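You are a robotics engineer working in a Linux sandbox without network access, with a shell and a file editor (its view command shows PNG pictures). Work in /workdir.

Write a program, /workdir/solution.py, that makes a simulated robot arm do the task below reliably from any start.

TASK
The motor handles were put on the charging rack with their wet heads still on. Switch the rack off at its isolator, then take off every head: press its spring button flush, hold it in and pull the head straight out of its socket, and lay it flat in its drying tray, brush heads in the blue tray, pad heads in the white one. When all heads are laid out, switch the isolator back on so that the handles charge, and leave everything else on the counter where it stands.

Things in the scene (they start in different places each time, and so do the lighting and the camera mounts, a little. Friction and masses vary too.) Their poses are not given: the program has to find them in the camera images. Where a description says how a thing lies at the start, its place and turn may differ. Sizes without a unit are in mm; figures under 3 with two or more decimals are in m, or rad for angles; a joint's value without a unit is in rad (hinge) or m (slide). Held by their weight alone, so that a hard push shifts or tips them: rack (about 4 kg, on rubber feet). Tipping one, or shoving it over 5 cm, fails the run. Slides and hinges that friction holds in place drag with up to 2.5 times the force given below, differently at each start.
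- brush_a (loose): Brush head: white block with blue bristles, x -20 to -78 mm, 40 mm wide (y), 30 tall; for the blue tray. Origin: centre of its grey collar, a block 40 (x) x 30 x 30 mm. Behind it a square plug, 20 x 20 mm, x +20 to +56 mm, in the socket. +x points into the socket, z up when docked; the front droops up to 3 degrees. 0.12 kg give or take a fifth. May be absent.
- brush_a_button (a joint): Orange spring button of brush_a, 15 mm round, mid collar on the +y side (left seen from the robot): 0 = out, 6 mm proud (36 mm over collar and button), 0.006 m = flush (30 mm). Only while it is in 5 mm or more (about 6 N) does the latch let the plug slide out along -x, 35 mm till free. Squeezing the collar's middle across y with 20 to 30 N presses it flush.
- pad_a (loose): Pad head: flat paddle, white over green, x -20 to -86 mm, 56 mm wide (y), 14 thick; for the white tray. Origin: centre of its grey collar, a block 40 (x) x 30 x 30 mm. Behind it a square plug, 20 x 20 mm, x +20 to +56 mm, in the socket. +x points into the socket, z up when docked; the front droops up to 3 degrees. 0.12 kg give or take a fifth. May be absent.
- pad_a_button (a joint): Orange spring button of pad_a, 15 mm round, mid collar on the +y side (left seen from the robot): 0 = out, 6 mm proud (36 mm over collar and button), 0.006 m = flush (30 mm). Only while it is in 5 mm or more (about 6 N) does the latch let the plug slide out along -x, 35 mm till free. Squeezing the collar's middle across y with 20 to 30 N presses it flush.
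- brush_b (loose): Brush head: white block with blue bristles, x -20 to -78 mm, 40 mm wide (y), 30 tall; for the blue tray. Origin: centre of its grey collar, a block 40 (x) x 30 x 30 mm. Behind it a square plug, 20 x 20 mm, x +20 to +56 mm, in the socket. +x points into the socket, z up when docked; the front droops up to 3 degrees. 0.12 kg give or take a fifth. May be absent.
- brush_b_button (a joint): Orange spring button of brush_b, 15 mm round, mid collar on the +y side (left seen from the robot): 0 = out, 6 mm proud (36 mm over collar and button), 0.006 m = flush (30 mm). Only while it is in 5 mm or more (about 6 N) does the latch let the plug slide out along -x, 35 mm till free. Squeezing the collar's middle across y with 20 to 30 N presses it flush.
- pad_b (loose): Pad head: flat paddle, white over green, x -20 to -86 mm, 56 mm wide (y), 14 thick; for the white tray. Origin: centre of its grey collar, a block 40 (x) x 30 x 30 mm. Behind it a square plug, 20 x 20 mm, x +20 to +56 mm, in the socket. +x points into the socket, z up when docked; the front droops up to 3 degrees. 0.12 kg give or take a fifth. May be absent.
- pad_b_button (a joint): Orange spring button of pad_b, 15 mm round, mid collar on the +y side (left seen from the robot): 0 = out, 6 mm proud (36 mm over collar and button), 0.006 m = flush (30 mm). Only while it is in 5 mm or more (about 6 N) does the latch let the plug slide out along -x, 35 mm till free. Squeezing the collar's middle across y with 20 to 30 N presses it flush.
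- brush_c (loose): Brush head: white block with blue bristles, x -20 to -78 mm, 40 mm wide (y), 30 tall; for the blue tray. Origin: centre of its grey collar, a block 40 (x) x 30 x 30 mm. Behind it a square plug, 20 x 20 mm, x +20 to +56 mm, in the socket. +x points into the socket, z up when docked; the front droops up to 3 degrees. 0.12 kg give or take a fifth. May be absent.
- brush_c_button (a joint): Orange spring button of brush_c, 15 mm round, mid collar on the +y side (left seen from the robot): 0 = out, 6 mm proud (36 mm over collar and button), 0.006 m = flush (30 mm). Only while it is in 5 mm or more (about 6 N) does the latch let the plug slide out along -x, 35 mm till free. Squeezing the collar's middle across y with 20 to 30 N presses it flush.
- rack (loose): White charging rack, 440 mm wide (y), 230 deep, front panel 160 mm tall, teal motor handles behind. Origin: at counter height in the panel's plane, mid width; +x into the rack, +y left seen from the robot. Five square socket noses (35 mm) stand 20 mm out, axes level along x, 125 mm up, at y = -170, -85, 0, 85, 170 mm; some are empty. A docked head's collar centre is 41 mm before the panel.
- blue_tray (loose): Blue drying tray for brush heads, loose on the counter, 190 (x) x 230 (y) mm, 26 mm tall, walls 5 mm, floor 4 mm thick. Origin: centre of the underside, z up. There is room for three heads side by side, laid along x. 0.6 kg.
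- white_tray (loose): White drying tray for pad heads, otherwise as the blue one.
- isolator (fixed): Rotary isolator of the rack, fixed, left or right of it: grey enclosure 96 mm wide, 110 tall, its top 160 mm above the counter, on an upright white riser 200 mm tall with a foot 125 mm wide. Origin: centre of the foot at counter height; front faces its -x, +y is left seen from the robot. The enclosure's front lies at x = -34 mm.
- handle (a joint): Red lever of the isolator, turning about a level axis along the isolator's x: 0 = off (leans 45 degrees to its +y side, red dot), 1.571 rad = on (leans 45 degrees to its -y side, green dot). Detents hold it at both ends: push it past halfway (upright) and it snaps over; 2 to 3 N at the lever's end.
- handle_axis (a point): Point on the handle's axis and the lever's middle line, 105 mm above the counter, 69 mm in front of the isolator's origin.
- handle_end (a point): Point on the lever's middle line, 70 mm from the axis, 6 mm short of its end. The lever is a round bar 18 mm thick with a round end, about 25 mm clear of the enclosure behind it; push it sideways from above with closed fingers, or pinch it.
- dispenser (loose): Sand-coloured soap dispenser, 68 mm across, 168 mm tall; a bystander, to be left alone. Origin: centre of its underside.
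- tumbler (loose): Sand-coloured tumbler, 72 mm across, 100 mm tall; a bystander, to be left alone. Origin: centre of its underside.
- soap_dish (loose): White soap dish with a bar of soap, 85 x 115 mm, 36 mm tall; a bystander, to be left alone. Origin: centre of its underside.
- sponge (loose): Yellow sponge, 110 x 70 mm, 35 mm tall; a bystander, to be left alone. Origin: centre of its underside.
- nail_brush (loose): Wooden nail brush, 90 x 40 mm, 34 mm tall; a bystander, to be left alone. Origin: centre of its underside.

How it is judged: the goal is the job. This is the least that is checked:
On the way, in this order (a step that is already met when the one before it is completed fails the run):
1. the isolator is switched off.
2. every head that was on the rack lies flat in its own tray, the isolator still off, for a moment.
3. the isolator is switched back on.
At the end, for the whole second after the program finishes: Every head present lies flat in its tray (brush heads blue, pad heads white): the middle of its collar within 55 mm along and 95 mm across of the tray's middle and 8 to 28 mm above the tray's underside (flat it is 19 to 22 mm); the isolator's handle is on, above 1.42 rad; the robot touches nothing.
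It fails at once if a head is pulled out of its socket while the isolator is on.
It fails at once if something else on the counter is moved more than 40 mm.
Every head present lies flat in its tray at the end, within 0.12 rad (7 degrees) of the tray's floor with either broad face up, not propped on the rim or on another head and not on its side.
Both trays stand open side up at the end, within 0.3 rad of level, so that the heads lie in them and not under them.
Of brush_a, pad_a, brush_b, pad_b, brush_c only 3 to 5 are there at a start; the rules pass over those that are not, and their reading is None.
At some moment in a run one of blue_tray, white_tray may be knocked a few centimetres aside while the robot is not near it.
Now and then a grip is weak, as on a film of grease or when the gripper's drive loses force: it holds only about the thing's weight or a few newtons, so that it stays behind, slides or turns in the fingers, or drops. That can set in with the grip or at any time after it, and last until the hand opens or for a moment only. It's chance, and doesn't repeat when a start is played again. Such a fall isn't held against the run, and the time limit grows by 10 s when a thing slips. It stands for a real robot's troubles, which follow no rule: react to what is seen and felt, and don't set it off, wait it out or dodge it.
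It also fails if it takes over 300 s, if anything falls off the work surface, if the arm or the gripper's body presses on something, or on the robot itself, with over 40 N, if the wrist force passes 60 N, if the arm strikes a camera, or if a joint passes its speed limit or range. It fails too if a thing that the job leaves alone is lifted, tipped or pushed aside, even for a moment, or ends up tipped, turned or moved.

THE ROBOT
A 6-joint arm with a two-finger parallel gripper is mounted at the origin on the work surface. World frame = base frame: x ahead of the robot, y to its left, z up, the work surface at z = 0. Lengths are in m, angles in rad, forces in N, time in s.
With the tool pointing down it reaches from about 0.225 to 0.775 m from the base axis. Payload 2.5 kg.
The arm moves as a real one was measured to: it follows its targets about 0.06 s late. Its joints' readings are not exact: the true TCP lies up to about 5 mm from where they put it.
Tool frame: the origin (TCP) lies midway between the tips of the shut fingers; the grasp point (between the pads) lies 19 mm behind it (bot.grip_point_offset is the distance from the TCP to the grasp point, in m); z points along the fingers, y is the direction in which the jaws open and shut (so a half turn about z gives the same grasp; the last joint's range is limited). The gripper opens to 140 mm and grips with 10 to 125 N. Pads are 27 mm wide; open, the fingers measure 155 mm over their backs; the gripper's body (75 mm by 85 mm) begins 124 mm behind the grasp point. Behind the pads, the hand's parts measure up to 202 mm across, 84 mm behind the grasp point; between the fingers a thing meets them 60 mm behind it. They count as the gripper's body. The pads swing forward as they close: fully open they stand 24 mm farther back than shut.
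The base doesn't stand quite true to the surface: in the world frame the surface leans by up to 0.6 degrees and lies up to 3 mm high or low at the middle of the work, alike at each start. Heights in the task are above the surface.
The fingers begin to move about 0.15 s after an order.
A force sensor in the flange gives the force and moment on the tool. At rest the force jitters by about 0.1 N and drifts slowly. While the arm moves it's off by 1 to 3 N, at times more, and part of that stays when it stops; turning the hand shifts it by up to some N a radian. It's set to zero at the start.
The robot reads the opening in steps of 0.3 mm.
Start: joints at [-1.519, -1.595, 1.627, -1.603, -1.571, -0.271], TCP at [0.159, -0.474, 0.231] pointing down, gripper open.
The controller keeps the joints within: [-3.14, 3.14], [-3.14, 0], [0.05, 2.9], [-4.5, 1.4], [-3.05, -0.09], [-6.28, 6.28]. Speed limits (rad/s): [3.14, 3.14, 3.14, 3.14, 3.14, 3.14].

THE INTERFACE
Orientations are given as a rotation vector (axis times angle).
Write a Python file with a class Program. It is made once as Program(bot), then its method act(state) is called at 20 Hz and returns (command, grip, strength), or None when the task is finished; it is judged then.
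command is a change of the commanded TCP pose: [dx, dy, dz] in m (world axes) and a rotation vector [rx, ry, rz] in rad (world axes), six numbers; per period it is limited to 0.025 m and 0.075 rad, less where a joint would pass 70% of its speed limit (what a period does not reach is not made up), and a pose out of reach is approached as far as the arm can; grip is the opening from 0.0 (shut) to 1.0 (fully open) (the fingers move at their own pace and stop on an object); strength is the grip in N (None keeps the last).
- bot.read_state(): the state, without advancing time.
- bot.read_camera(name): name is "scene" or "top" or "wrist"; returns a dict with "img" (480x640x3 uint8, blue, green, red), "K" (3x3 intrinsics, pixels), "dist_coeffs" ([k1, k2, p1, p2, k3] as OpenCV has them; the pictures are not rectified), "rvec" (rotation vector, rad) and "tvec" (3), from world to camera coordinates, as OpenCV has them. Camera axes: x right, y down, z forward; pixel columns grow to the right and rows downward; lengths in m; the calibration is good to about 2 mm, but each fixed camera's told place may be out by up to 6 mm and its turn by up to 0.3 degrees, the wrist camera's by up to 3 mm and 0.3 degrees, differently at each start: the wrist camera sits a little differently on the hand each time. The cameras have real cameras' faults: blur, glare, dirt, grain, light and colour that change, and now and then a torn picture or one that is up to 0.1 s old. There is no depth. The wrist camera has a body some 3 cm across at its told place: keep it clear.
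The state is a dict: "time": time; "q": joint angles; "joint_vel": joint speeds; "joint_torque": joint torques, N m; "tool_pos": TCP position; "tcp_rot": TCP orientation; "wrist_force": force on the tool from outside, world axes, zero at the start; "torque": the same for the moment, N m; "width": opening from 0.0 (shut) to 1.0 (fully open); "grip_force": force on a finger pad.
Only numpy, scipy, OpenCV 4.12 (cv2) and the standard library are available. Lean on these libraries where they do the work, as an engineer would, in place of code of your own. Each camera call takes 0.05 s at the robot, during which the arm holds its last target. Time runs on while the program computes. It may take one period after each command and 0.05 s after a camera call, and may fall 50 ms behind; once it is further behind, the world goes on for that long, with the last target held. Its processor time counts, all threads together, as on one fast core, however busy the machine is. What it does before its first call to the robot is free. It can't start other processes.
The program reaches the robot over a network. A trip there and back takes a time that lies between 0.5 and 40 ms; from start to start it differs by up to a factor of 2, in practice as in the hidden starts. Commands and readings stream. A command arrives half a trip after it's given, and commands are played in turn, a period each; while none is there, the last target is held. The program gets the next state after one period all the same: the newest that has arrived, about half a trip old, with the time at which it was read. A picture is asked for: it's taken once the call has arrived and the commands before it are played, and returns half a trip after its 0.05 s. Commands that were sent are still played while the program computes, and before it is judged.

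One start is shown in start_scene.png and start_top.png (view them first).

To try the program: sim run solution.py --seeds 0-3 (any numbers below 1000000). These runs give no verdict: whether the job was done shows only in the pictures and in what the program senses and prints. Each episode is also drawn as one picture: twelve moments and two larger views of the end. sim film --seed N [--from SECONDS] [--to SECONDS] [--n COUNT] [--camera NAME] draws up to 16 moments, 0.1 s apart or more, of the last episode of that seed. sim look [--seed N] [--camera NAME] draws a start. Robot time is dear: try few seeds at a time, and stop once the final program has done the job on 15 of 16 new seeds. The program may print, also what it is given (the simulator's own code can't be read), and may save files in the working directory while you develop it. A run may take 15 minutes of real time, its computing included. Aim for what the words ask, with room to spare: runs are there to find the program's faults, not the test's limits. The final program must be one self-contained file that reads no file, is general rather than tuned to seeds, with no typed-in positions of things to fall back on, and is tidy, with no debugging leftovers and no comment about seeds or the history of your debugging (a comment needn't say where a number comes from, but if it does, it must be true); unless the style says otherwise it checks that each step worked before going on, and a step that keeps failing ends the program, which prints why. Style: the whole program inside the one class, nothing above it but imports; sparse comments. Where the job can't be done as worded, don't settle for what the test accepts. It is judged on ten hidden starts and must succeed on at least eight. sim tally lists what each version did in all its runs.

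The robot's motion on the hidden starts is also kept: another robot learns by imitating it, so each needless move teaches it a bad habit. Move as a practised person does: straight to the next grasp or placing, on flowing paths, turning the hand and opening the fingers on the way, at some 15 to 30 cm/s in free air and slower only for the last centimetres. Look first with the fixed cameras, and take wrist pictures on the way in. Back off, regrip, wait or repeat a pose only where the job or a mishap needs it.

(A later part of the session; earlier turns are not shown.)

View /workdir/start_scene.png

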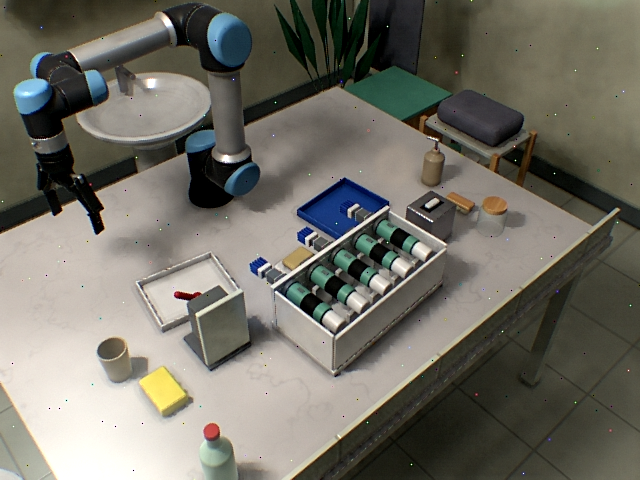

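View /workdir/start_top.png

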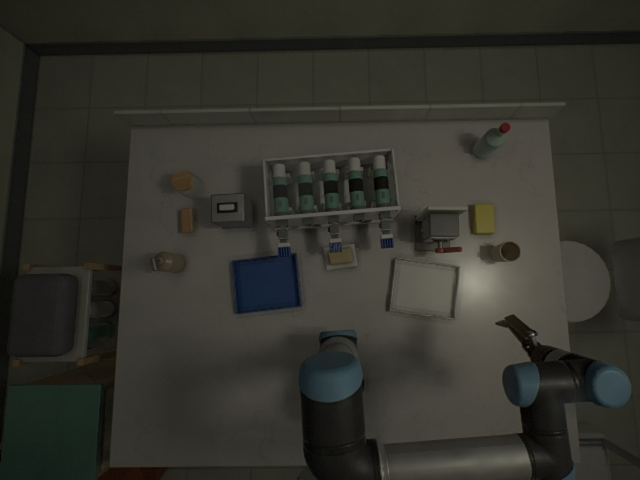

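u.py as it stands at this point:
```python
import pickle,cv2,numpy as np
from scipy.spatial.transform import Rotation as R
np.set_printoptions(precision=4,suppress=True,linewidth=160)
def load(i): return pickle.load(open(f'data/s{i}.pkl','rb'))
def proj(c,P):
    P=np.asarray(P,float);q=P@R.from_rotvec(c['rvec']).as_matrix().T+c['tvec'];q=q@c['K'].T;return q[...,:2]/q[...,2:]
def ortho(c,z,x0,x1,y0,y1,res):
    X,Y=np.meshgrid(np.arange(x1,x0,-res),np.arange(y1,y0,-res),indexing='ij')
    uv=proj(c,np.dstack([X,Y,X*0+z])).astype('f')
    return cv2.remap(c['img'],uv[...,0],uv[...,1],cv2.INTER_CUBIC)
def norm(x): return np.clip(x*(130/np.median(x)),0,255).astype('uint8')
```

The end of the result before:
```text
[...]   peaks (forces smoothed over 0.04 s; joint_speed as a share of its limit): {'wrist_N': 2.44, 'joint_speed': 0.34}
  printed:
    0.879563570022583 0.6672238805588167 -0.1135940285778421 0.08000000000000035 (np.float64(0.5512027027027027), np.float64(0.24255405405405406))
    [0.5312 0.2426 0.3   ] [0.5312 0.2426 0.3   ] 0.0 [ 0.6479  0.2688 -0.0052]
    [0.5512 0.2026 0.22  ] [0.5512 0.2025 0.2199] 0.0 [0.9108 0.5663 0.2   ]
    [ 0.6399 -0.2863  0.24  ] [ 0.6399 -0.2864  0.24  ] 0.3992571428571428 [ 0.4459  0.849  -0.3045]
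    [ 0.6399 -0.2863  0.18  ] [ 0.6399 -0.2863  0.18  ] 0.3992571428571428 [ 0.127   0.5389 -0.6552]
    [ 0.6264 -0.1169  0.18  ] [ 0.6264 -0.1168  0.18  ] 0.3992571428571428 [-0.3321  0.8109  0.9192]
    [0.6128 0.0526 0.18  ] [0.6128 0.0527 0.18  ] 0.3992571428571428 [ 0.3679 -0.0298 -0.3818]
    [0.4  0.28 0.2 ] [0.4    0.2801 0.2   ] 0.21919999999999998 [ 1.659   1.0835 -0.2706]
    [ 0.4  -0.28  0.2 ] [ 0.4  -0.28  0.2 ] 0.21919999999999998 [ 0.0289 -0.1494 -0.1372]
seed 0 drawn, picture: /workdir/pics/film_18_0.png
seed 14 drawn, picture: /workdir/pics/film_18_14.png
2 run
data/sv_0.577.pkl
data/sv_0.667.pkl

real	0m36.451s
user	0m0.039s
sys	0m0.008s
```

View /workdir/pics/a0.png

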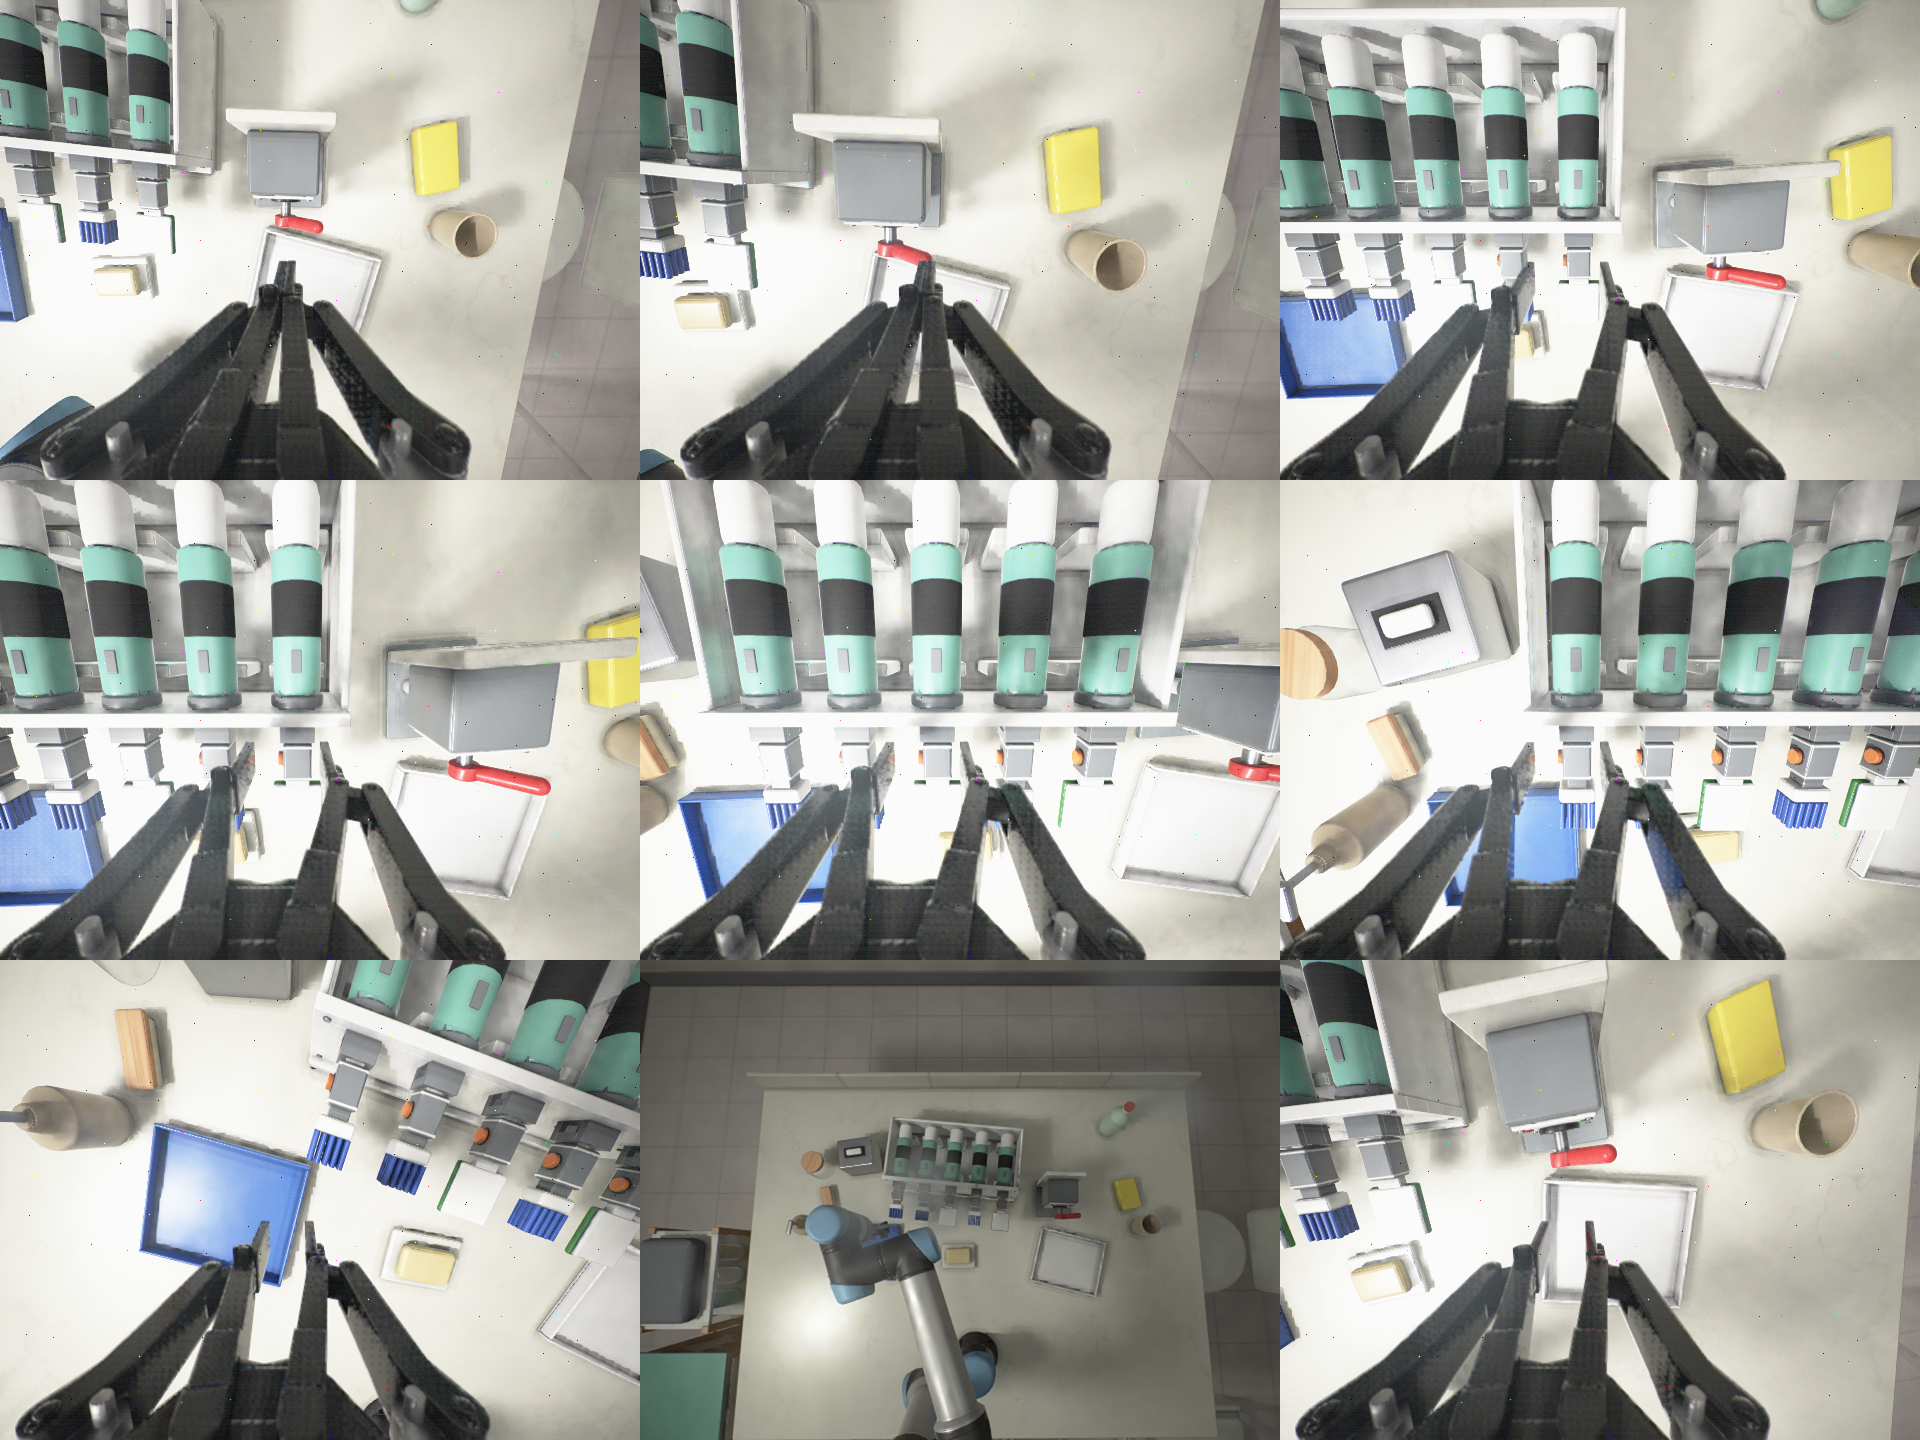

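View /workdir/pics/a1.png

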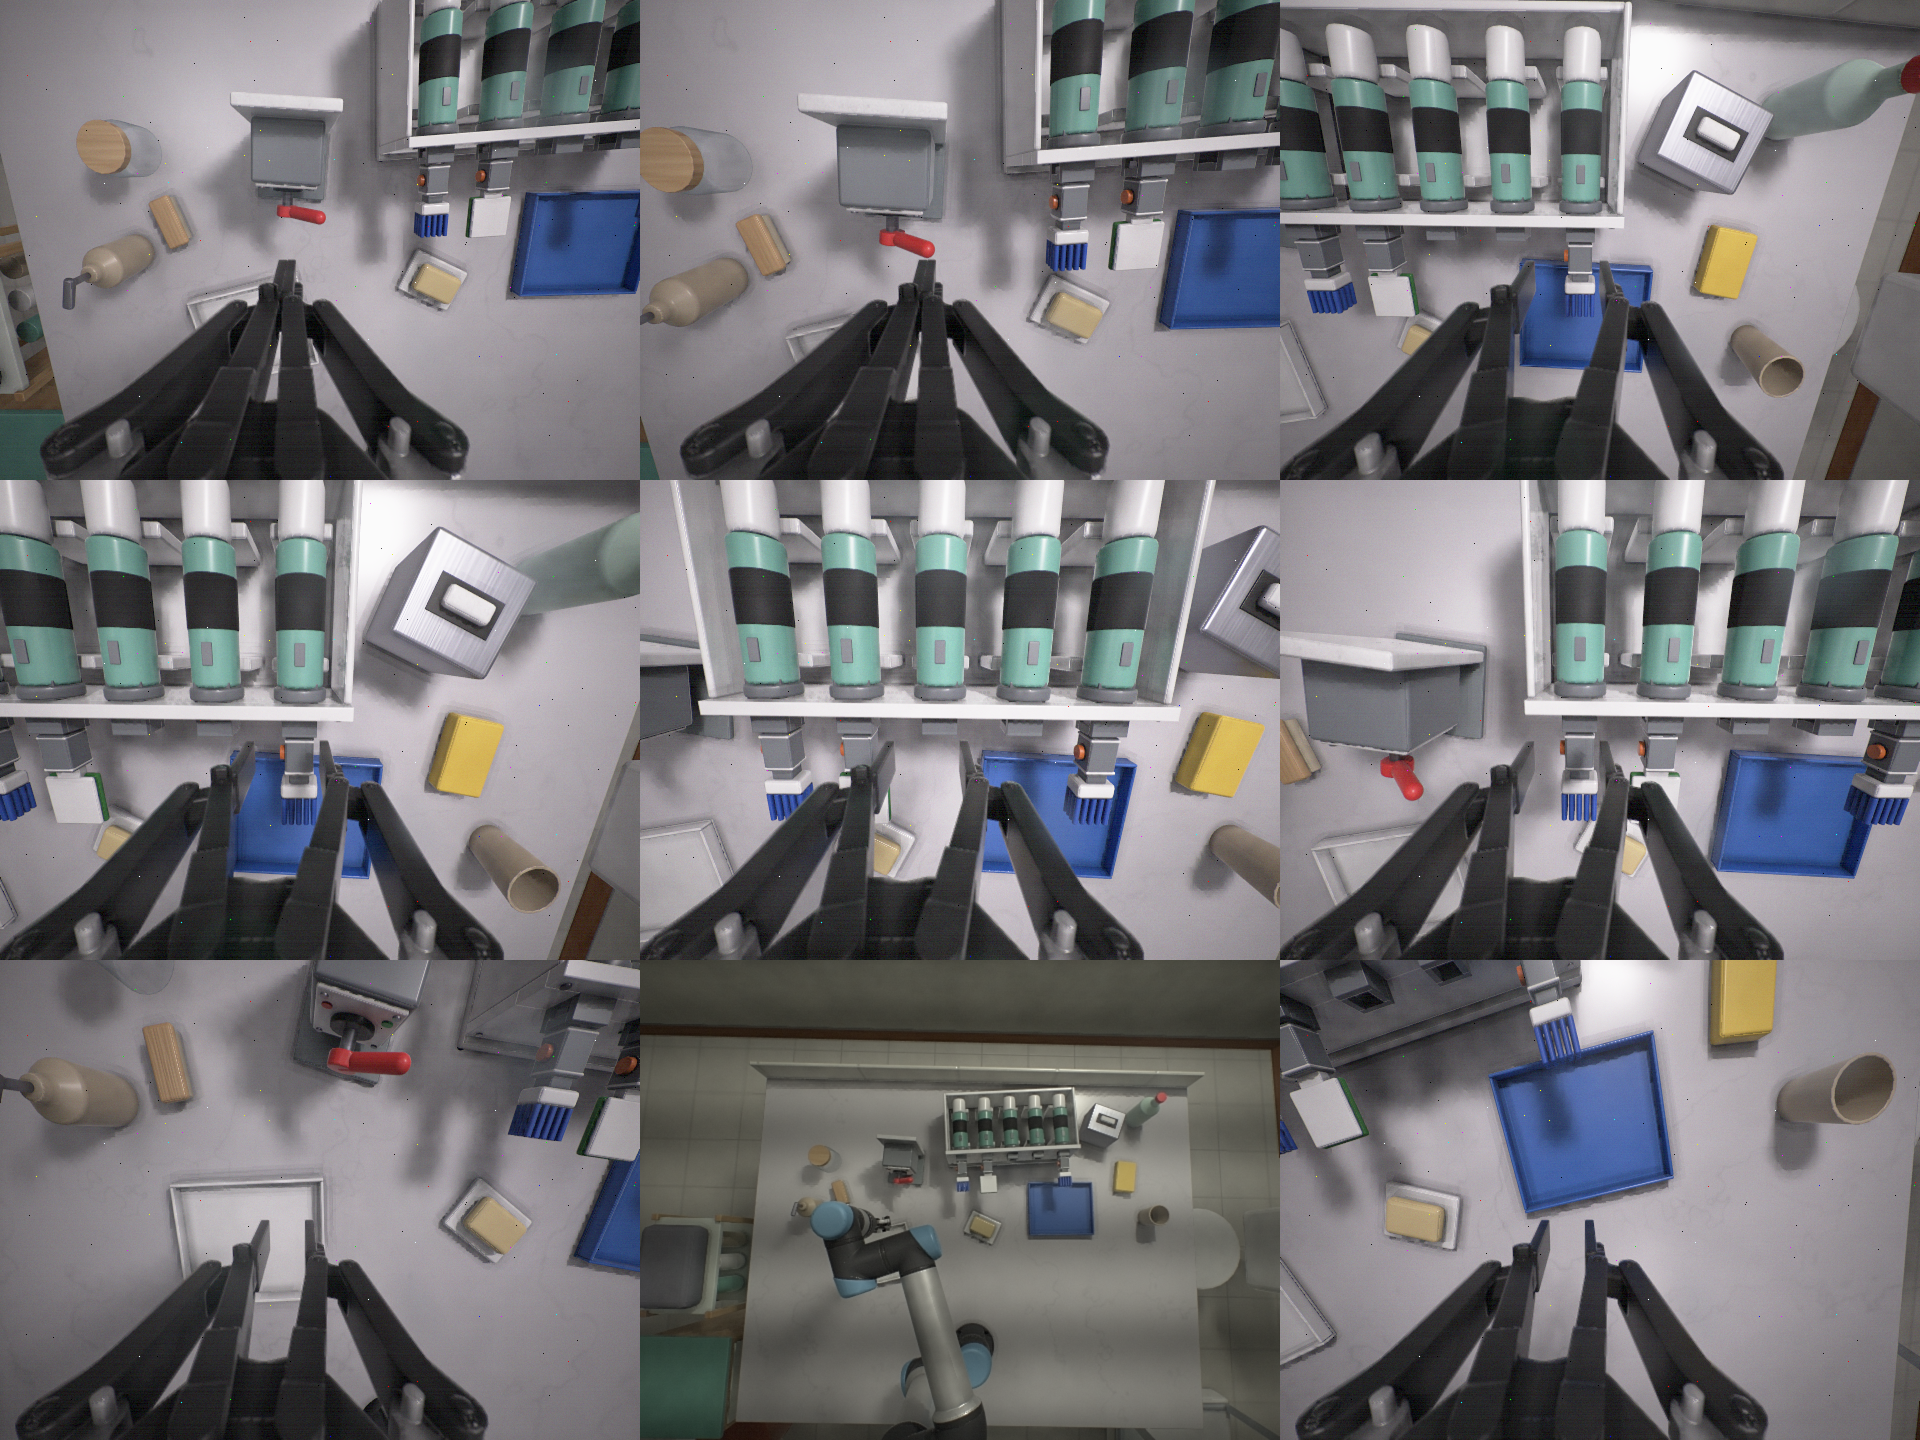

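```bash
cd /workdir; python3 -c "
from u import *
t=[]
for i in range(16):
  c=load(i)['wrist'];t.append(cv2.resize(np.hstack([c['img'][255:315,160:220],c['img'][255:315,350:410]]),None,fx=4,fy=4,interpolation=cv2.INTER_NEAREST))
cv2.imwrite('pics/a.png',np.vstack([np.hstack(t[i:i+4]) for i in range(0,16,4)]))
t=[]
for f in ('0.577','0.667'):
  L=pickle.load(open(f'data/sv_{f}.pkl','rb'));c=L[4]
  im=cv2.resize(c['img'][70:360,180:420],None,fx=4,fy=4,interpolation=cv2.INTER_CUBIC);t.append(im)
  Rt=R.from_rotvec(c['st']['tcp_rot'])
  for y in(-.028,.028):print(proj(c,c['st']['tool_pos']+Rt.apply([.0135,y,-.002])))
cv2.imwrite('pics/b.png',np.hstack(t))
"
```

View /workdir/pics/a.png

View /workdir/pics/b.png

```text
[254.493  257.7527]
[319.4795 257.7788]
[254.4966 257.7513]
[319.4808 257.7766]
```

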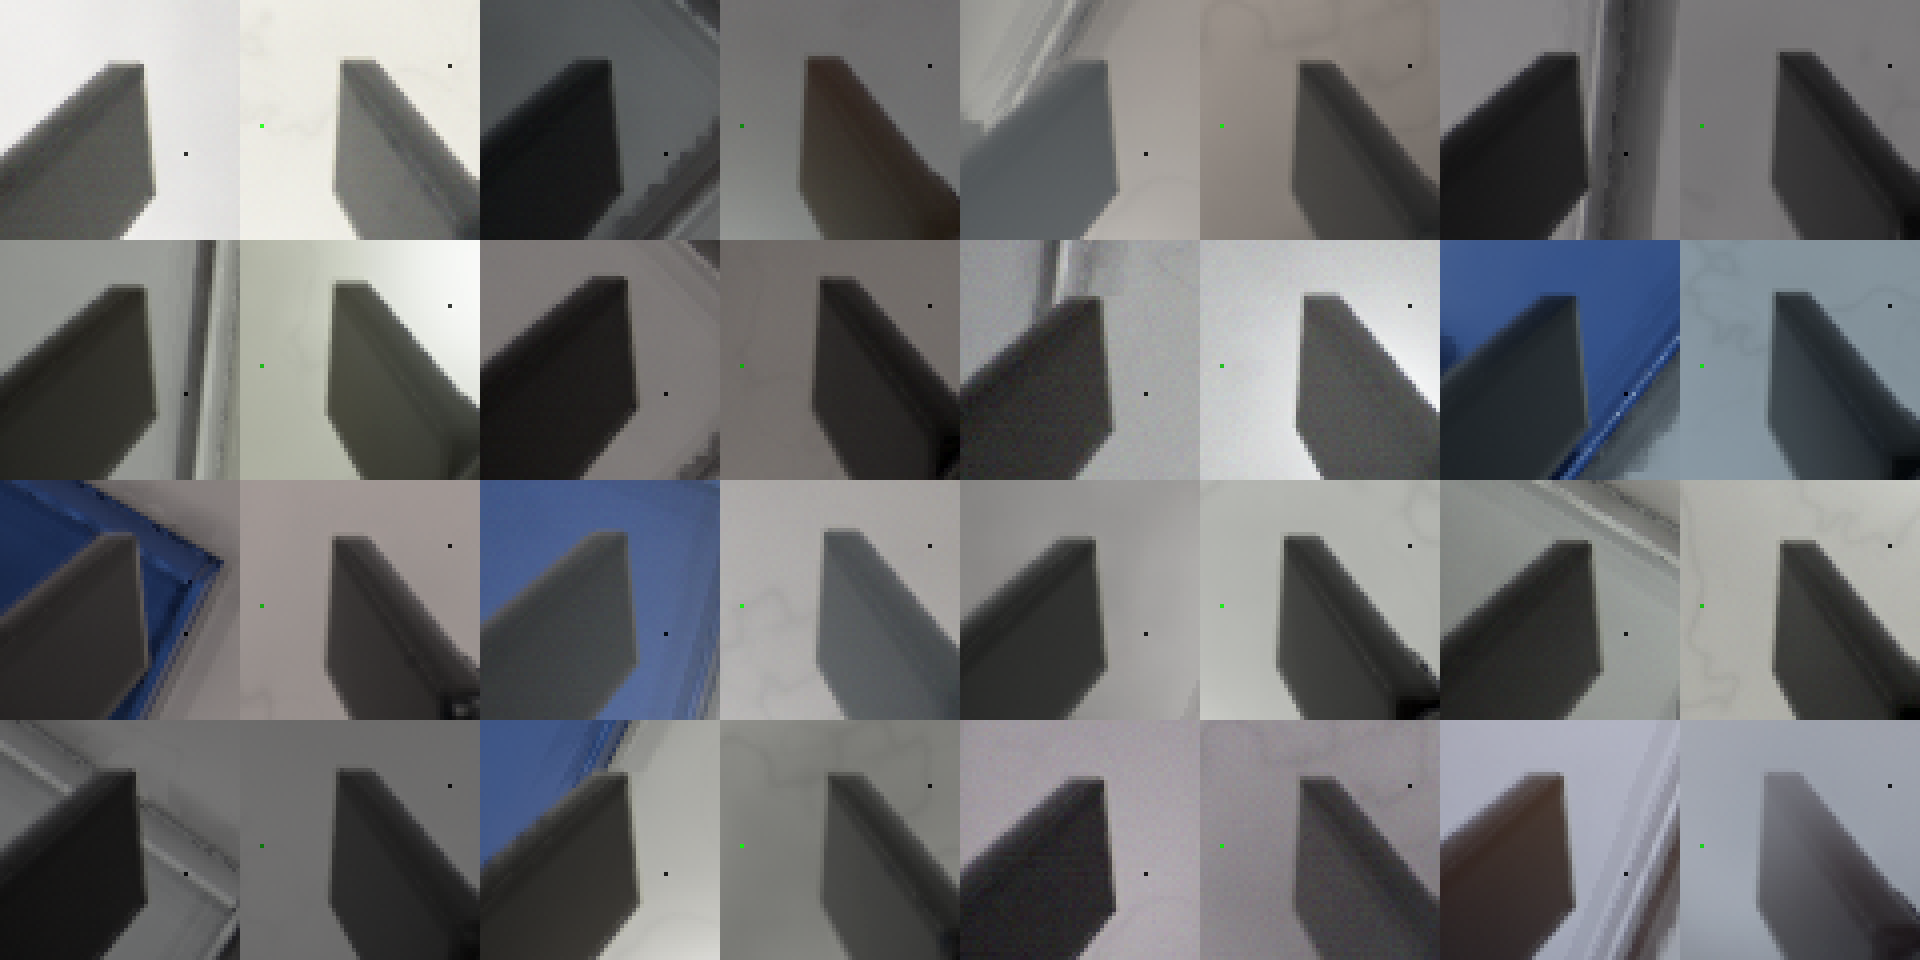

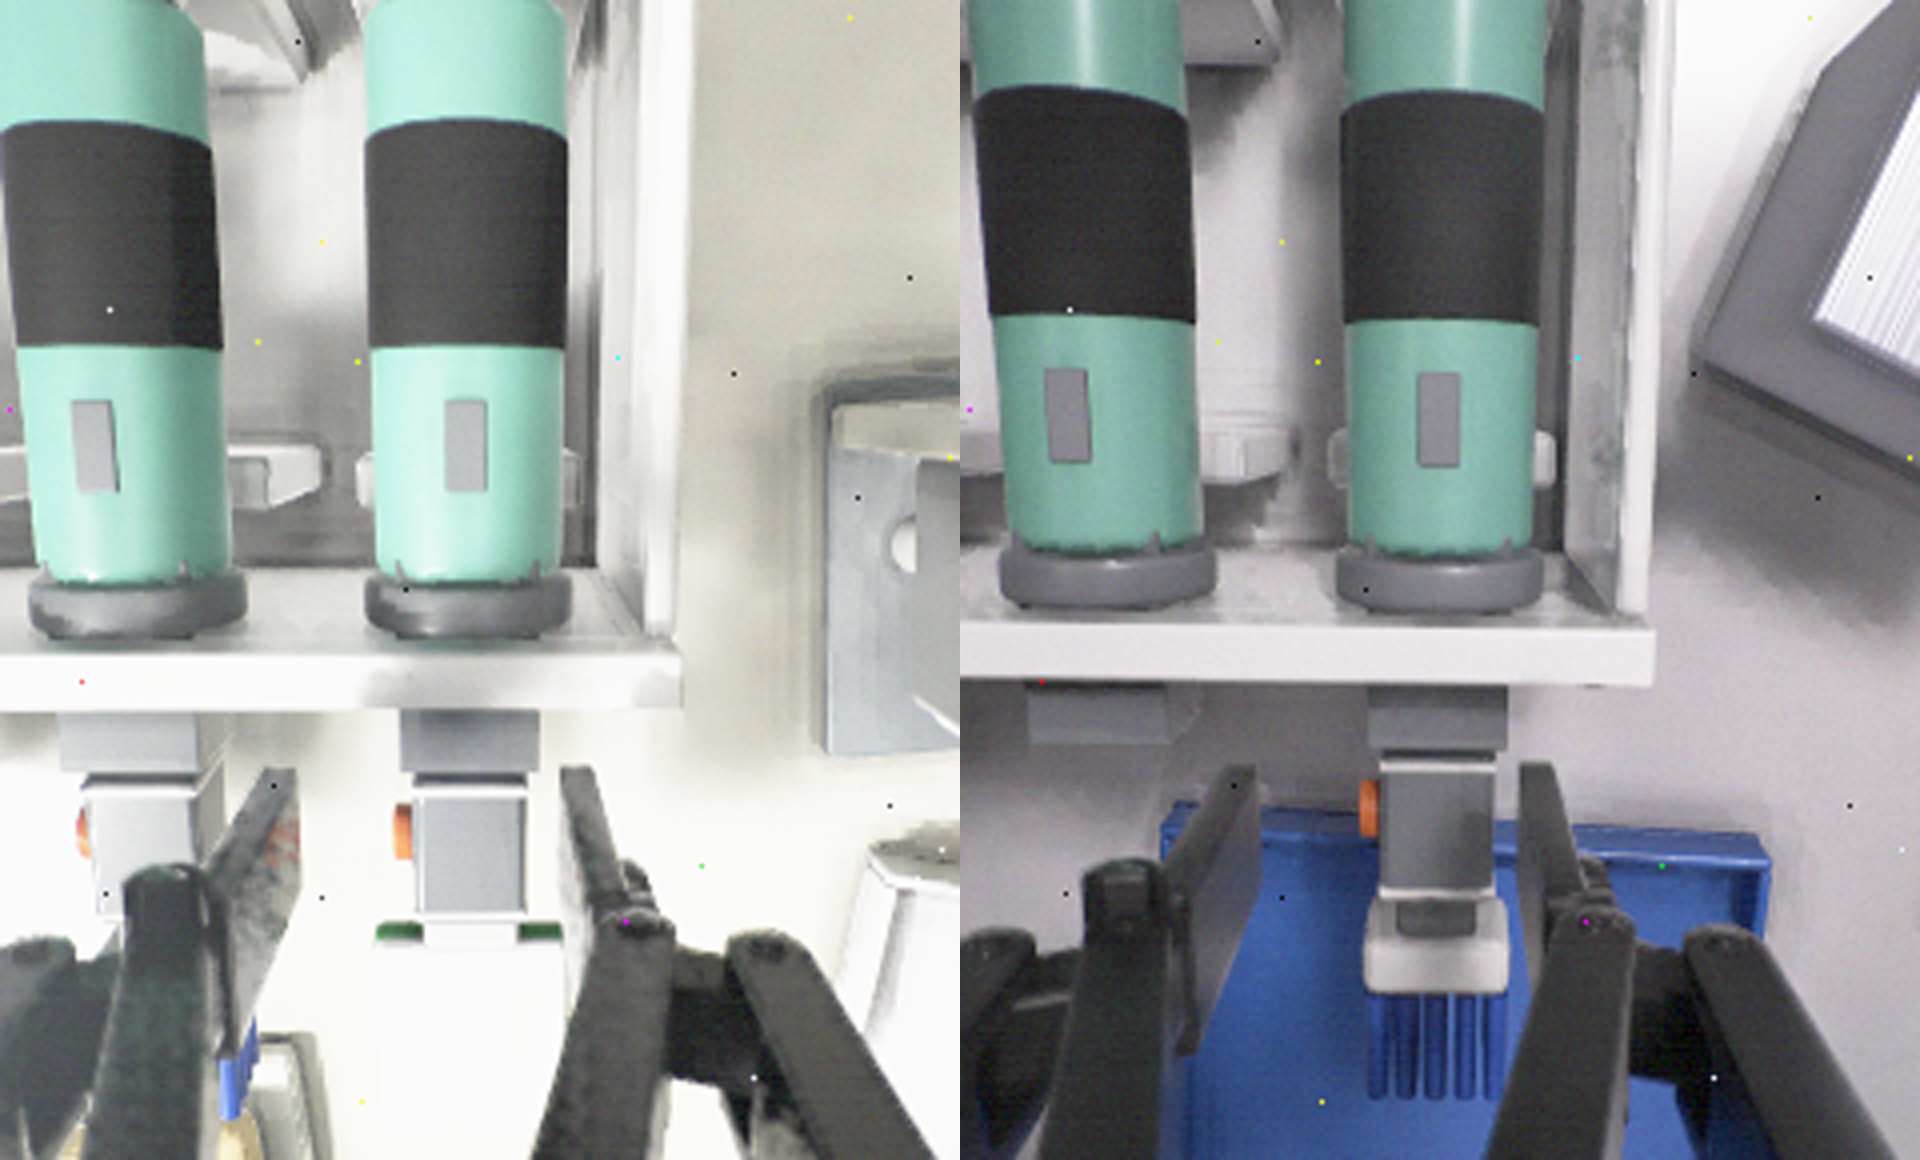

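```bash
cd /workdir; cat > cal.py <<'E'
from u import *
from scipy.optimize import least_squares
def rz(a): return R.from_euler('z',a).as_matrix()
def eye(c): return -R.from_rotvec(c['rvec']).inv().apply(c['tvec'])
def handles(g,e):
    r,zc,x1,x2=g;S=[]
    for y in np.arange(-2,3)*.085:
        v=e-[0,y,zc];v[0]=0;d=np.linalg.norm(v);v/=d;n=np.cross(v,[1,0,0]);k=r/np.sqrt(1-(r/d)**2)
        for xa,xb in((.028,.058),(.116,.13)):
          for x in np.linspace(xa,xb,4):
            S.append((np.array([x,y,zc])+k*n,[1,0,0],0));S.append((np.array([x,y,zc])-k*n,[-1,0,0],0))
        for t in np.linspace(-.7,.7,7):
            w=v*np.cos(t)+n*np.sin(t);tt=-v*np.sin(t)+n*np.cos(t)
            S.append((np.array([x1,y,zc])+r*w,tt,0));S.append((np.array([x2,y,zc])+r*w,-tt,0))
        for dy in np.linspace(-.012,.012,5): S.append(([0,y+dy,.16],[0,1,0],1))
        for x in(-.012,-.016):
            for s in(-1,1):
                if abs(e[1]-y)<.03:S.append(([x,y+s*.0175,.1425],[1,0,0],1))
    for s in(-1,1):
        for x in(.003,.005,.007):S.append(([x,s*.22,.16],[1,0,0],1))
    return [np.array([s[i] for s in S],float) for i in range(3)]
for f,p0 in(('0.577',(.577,.079,0,-.1)),('0.667',(.667,-.1136,0,.08))):
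  L=pickle.load(open(f'data/sv_{f}.pkl','rb'))[3:7]
  x=np.r_[.023,.125,.066,.11,np.tile(p0,4)]
  def pr(x,i):
    c=L[i];p=x[4+4*i:8+4*i];M=rz(p[3]);P,T,ch=handles(x[:4],(eye(c)-p[:3])@M)
    return proj(c,P@M.T+p[:3]),proj(c,(P+T*.001)@M.T+p[:3]),ch
  for reach in(14,8,5,3,3,2):
    obs=[]
    for i,c in enumerate(L):
      im=cv2.GaussianBlur(cv2.medianBlur(c['img'],3).astype('f'),(0,0),.7);a,b,ch=pr(x,i);t=b-a;t/=np.linalg.norm(t,axis=1)[:,None];n=np.c_[-t[:,1],t[:,0]]
      s=np.arange(-reach,reach+.1,.25);uv=(a[:,None]+n[:,None]*s[:,None]).astype('f');v=cv2.remap(im,uv[...,0],uv[...,1],cv2.INTER_CUBIC)
      G=np.where(ch[:,None]==0,np.gradient(v[...,1]-v[...,2],axis=1),abs(np.gradient(v[...,1],axis=1)))
      k=G.argmax(1);ok=(G.max(1)>1)&(a[:,0]>15)&(a[:,0]<625)
      if reach>5: ok&=ch==0
      obs.append((a+n*s[k][:,None],n,ok,ch))
    def res(x): return np.concatenate([((pr(x,i)[0][:len(o[0])]-o[0])*o[1]).sum(1)[o[2]] for i,o in enumerate(obs)]+[(x[:4]-[.023,.125,.066,.11])*(1e4 if reach>5 else 10)])
    try:r=least_squares(res,x,loss='cauchy',f_scale=max(.5,reach/4),x_scale=.001);x=r.x
    except Exception as e: print(e)
  print(x.reshape(-1,4),np.median(abs(r.fun)))
  t=[]
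  for i,c in enumerate(L):
    im=cv2.resize(c['img'][:320],None,fx=1.5,fy=1.5)
    for q in pr(x,i)[0]: cv2.circle(im,tuple(((q+.5)*1.5).astype(int)),1,(0,0,255),-1)
    t.append(im)
cv2.imwrite('pics/a.png',np.vstack([np.hstack(t[:2]),np.hstack(t[2:])]))
# fingertips
out=[]
for i in range(16):
    g=cv2.medianBlur(load(i)['wrist']['img'],3).astype('f').sum(2);g=cv2.GaussianBlur(g,(0,0),.7);row=[]
    def pk(p,o):
        d=abs(np.gradient(p));k=d[1:-1].argmax()+1;return o+k+.5*(d[k-1]-d[k+1])/(d[k-1]-2*d[k]+d[k+1])
    for rr in (276,296): row+= [pk(g[rr,188:206],188),pk(g[rr,366:382],366)]
    row+=[pk(g[262:278,int(row[0])-4],262),pk(g[262:278,int(row[1])+5],262)]
    out.append(row)
print(np.array(out),np.mean(out,0))
c=load(0)['wrist'];st=load(0)['state'];Rt=R.from_rotvec(st['tcp_rot'])
for xx in(.0135,.011,-.011,-.0135):print(xx,proj(c,st['tool_pos']+Rt.apply([[xx,-.07,-.024],[xx,.07,-.024]])).ravel())
E
python3 cal.py
```

View /workdir/pics/a.png

```text
operands could not be broadcast together with shapes (181,2) (185,2) 
operands could not be broadcast together with shapes (181,2) (185,2) 
operands could not be broadcast together with shapes (181,2) (185,2) 
operands could not be broadcast together with shapes (181,2) (185,2) 
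operands could not be broadcast together with shapes (181,2) (185,2) 
operands could not be broadcast together with shapes (181,2) (185,2) 
Traceback (most recent call last):
  File "/workdir/cal.py", line 40, in <module>
    print(x.reshape(-1,4),np.median(abs(r.fun)))
                                        ^
NameError: name 'r' is not defined. Did you mean: 'R'?
```

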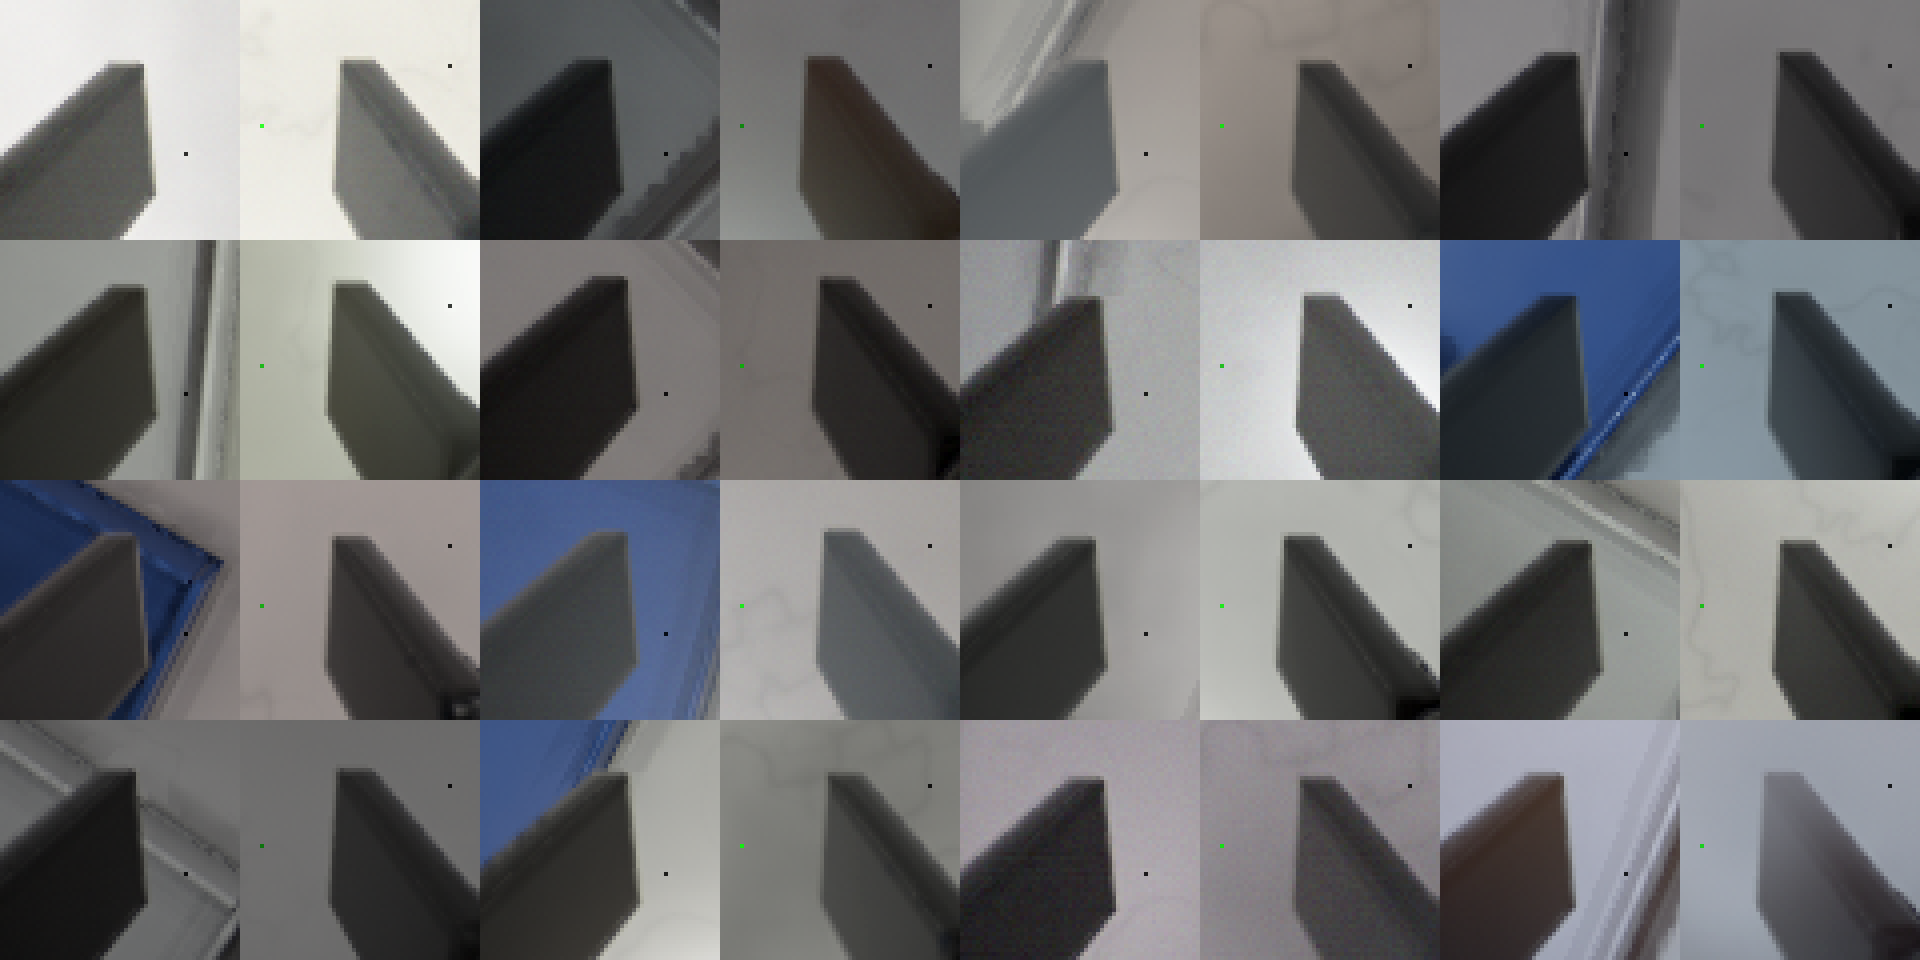

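```bash
cd /workdir; sed -i 's/if abs(e\[1\]-y)<.03:S.append((\[x,y+s\*.0175,.1425\],\[1,0,0\],1))/S.append(([x,y+s*.0175,.1425],[1,0,0],1 if s*(e[1]-y)<.0175 else 2))/; s/+r\*w,tt,0));S.append((np.array(\[x2,y,zc\])+r\*w,-tt,0))/+r*w,-tt,0));S.append((np.array([x2,y,zc])+r*w,tt,0))/; s/ok=(G.max(1)>1)/ok=(ch<2)\&(G.max(1)>1)/' cal.py; python3 cal.py
```

View /workdir/pics/a.png

```text
[[ 0.0237  0.1271  0.0641  0.1072]
 [ 0.5648  0.0726  0.0007 -0.0982]
 [ 0.5649  0.073   0.0008 -0.0985]
 [ 0.566   0.0728  0.0021 -0.0981]
 [ 0.5671  0.0731  0.003  -0.0972]] 0.24064777443212595
[[ 0.0235  0.1295  0.0643  0.1075]
 [ 0.6634 -0.1243 -0.0032  0.0685]
 [ 0.6635 -0.1243 -0.003   0.0699]
 [ 0.6642 -0.1244 -0.0018  0.069 ]
 [ 0.6648 -0.1243 -0.0005  0.0691]] 0.255740464705831
[[195.5912 374.4838 197.5276 373.1902 270.5898 269.5965]
 [192.4854 370.7755 194.5374 369.5244 269.5532 268.7872]
 [196.6717 374.1007 198.5671 372.7361 269.8793 270.0307]
 [194.4756 373.8552 196.0629 372.473  267.9578 267.5989]
 [196.536  372.3426 198.4015 371.2576 266.0932 265.1104]
 [197.1752 373.7984 198.8748 372.6503 263.8048 264.1213]
 [195.2924 374.9853 197.2116 373.7324 269.0642 268.2665]
 [193.7473 372.7392 195.6716 371.5599 268.3628 267.7125]
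 [192.8304 372.4271 199.9699 371.1552 269.6251 268.7858]
 [196.5185 375.0145 198.412  373.7352 268.1108 267.1072]
 [193.5127 370.1355 195.5485 368.9906 269.3313 268.479 ]
 [197.5163 374.3738 199.3696 373.0768 269.8704 269.8849]
 [193.7982 373.2959 195.7713 372.0381 267.2125 267.0478]
 [197.0357 376.2313 198.978  374.9069 268.2864 268.1546]
 [195.9418 374.2976 197.8851 373.1399 269.2804 269.0341]
 [190.7394 370.1816 192.6822 368.9902 268.0816 267.7075]] [194.9917 373.3149 197.2169 372.0723 268.444  267.9641]
0.0135 [195.8455 266.5841 374.8409 266.6503]
0.011 [196.1547 269.8307 374.6316 269.8963]
-0.011 [198.8003 297.6099 372.8409 297.6705]
-0.0135 [199.0926 300.6795 372.6431 300.7395]
```

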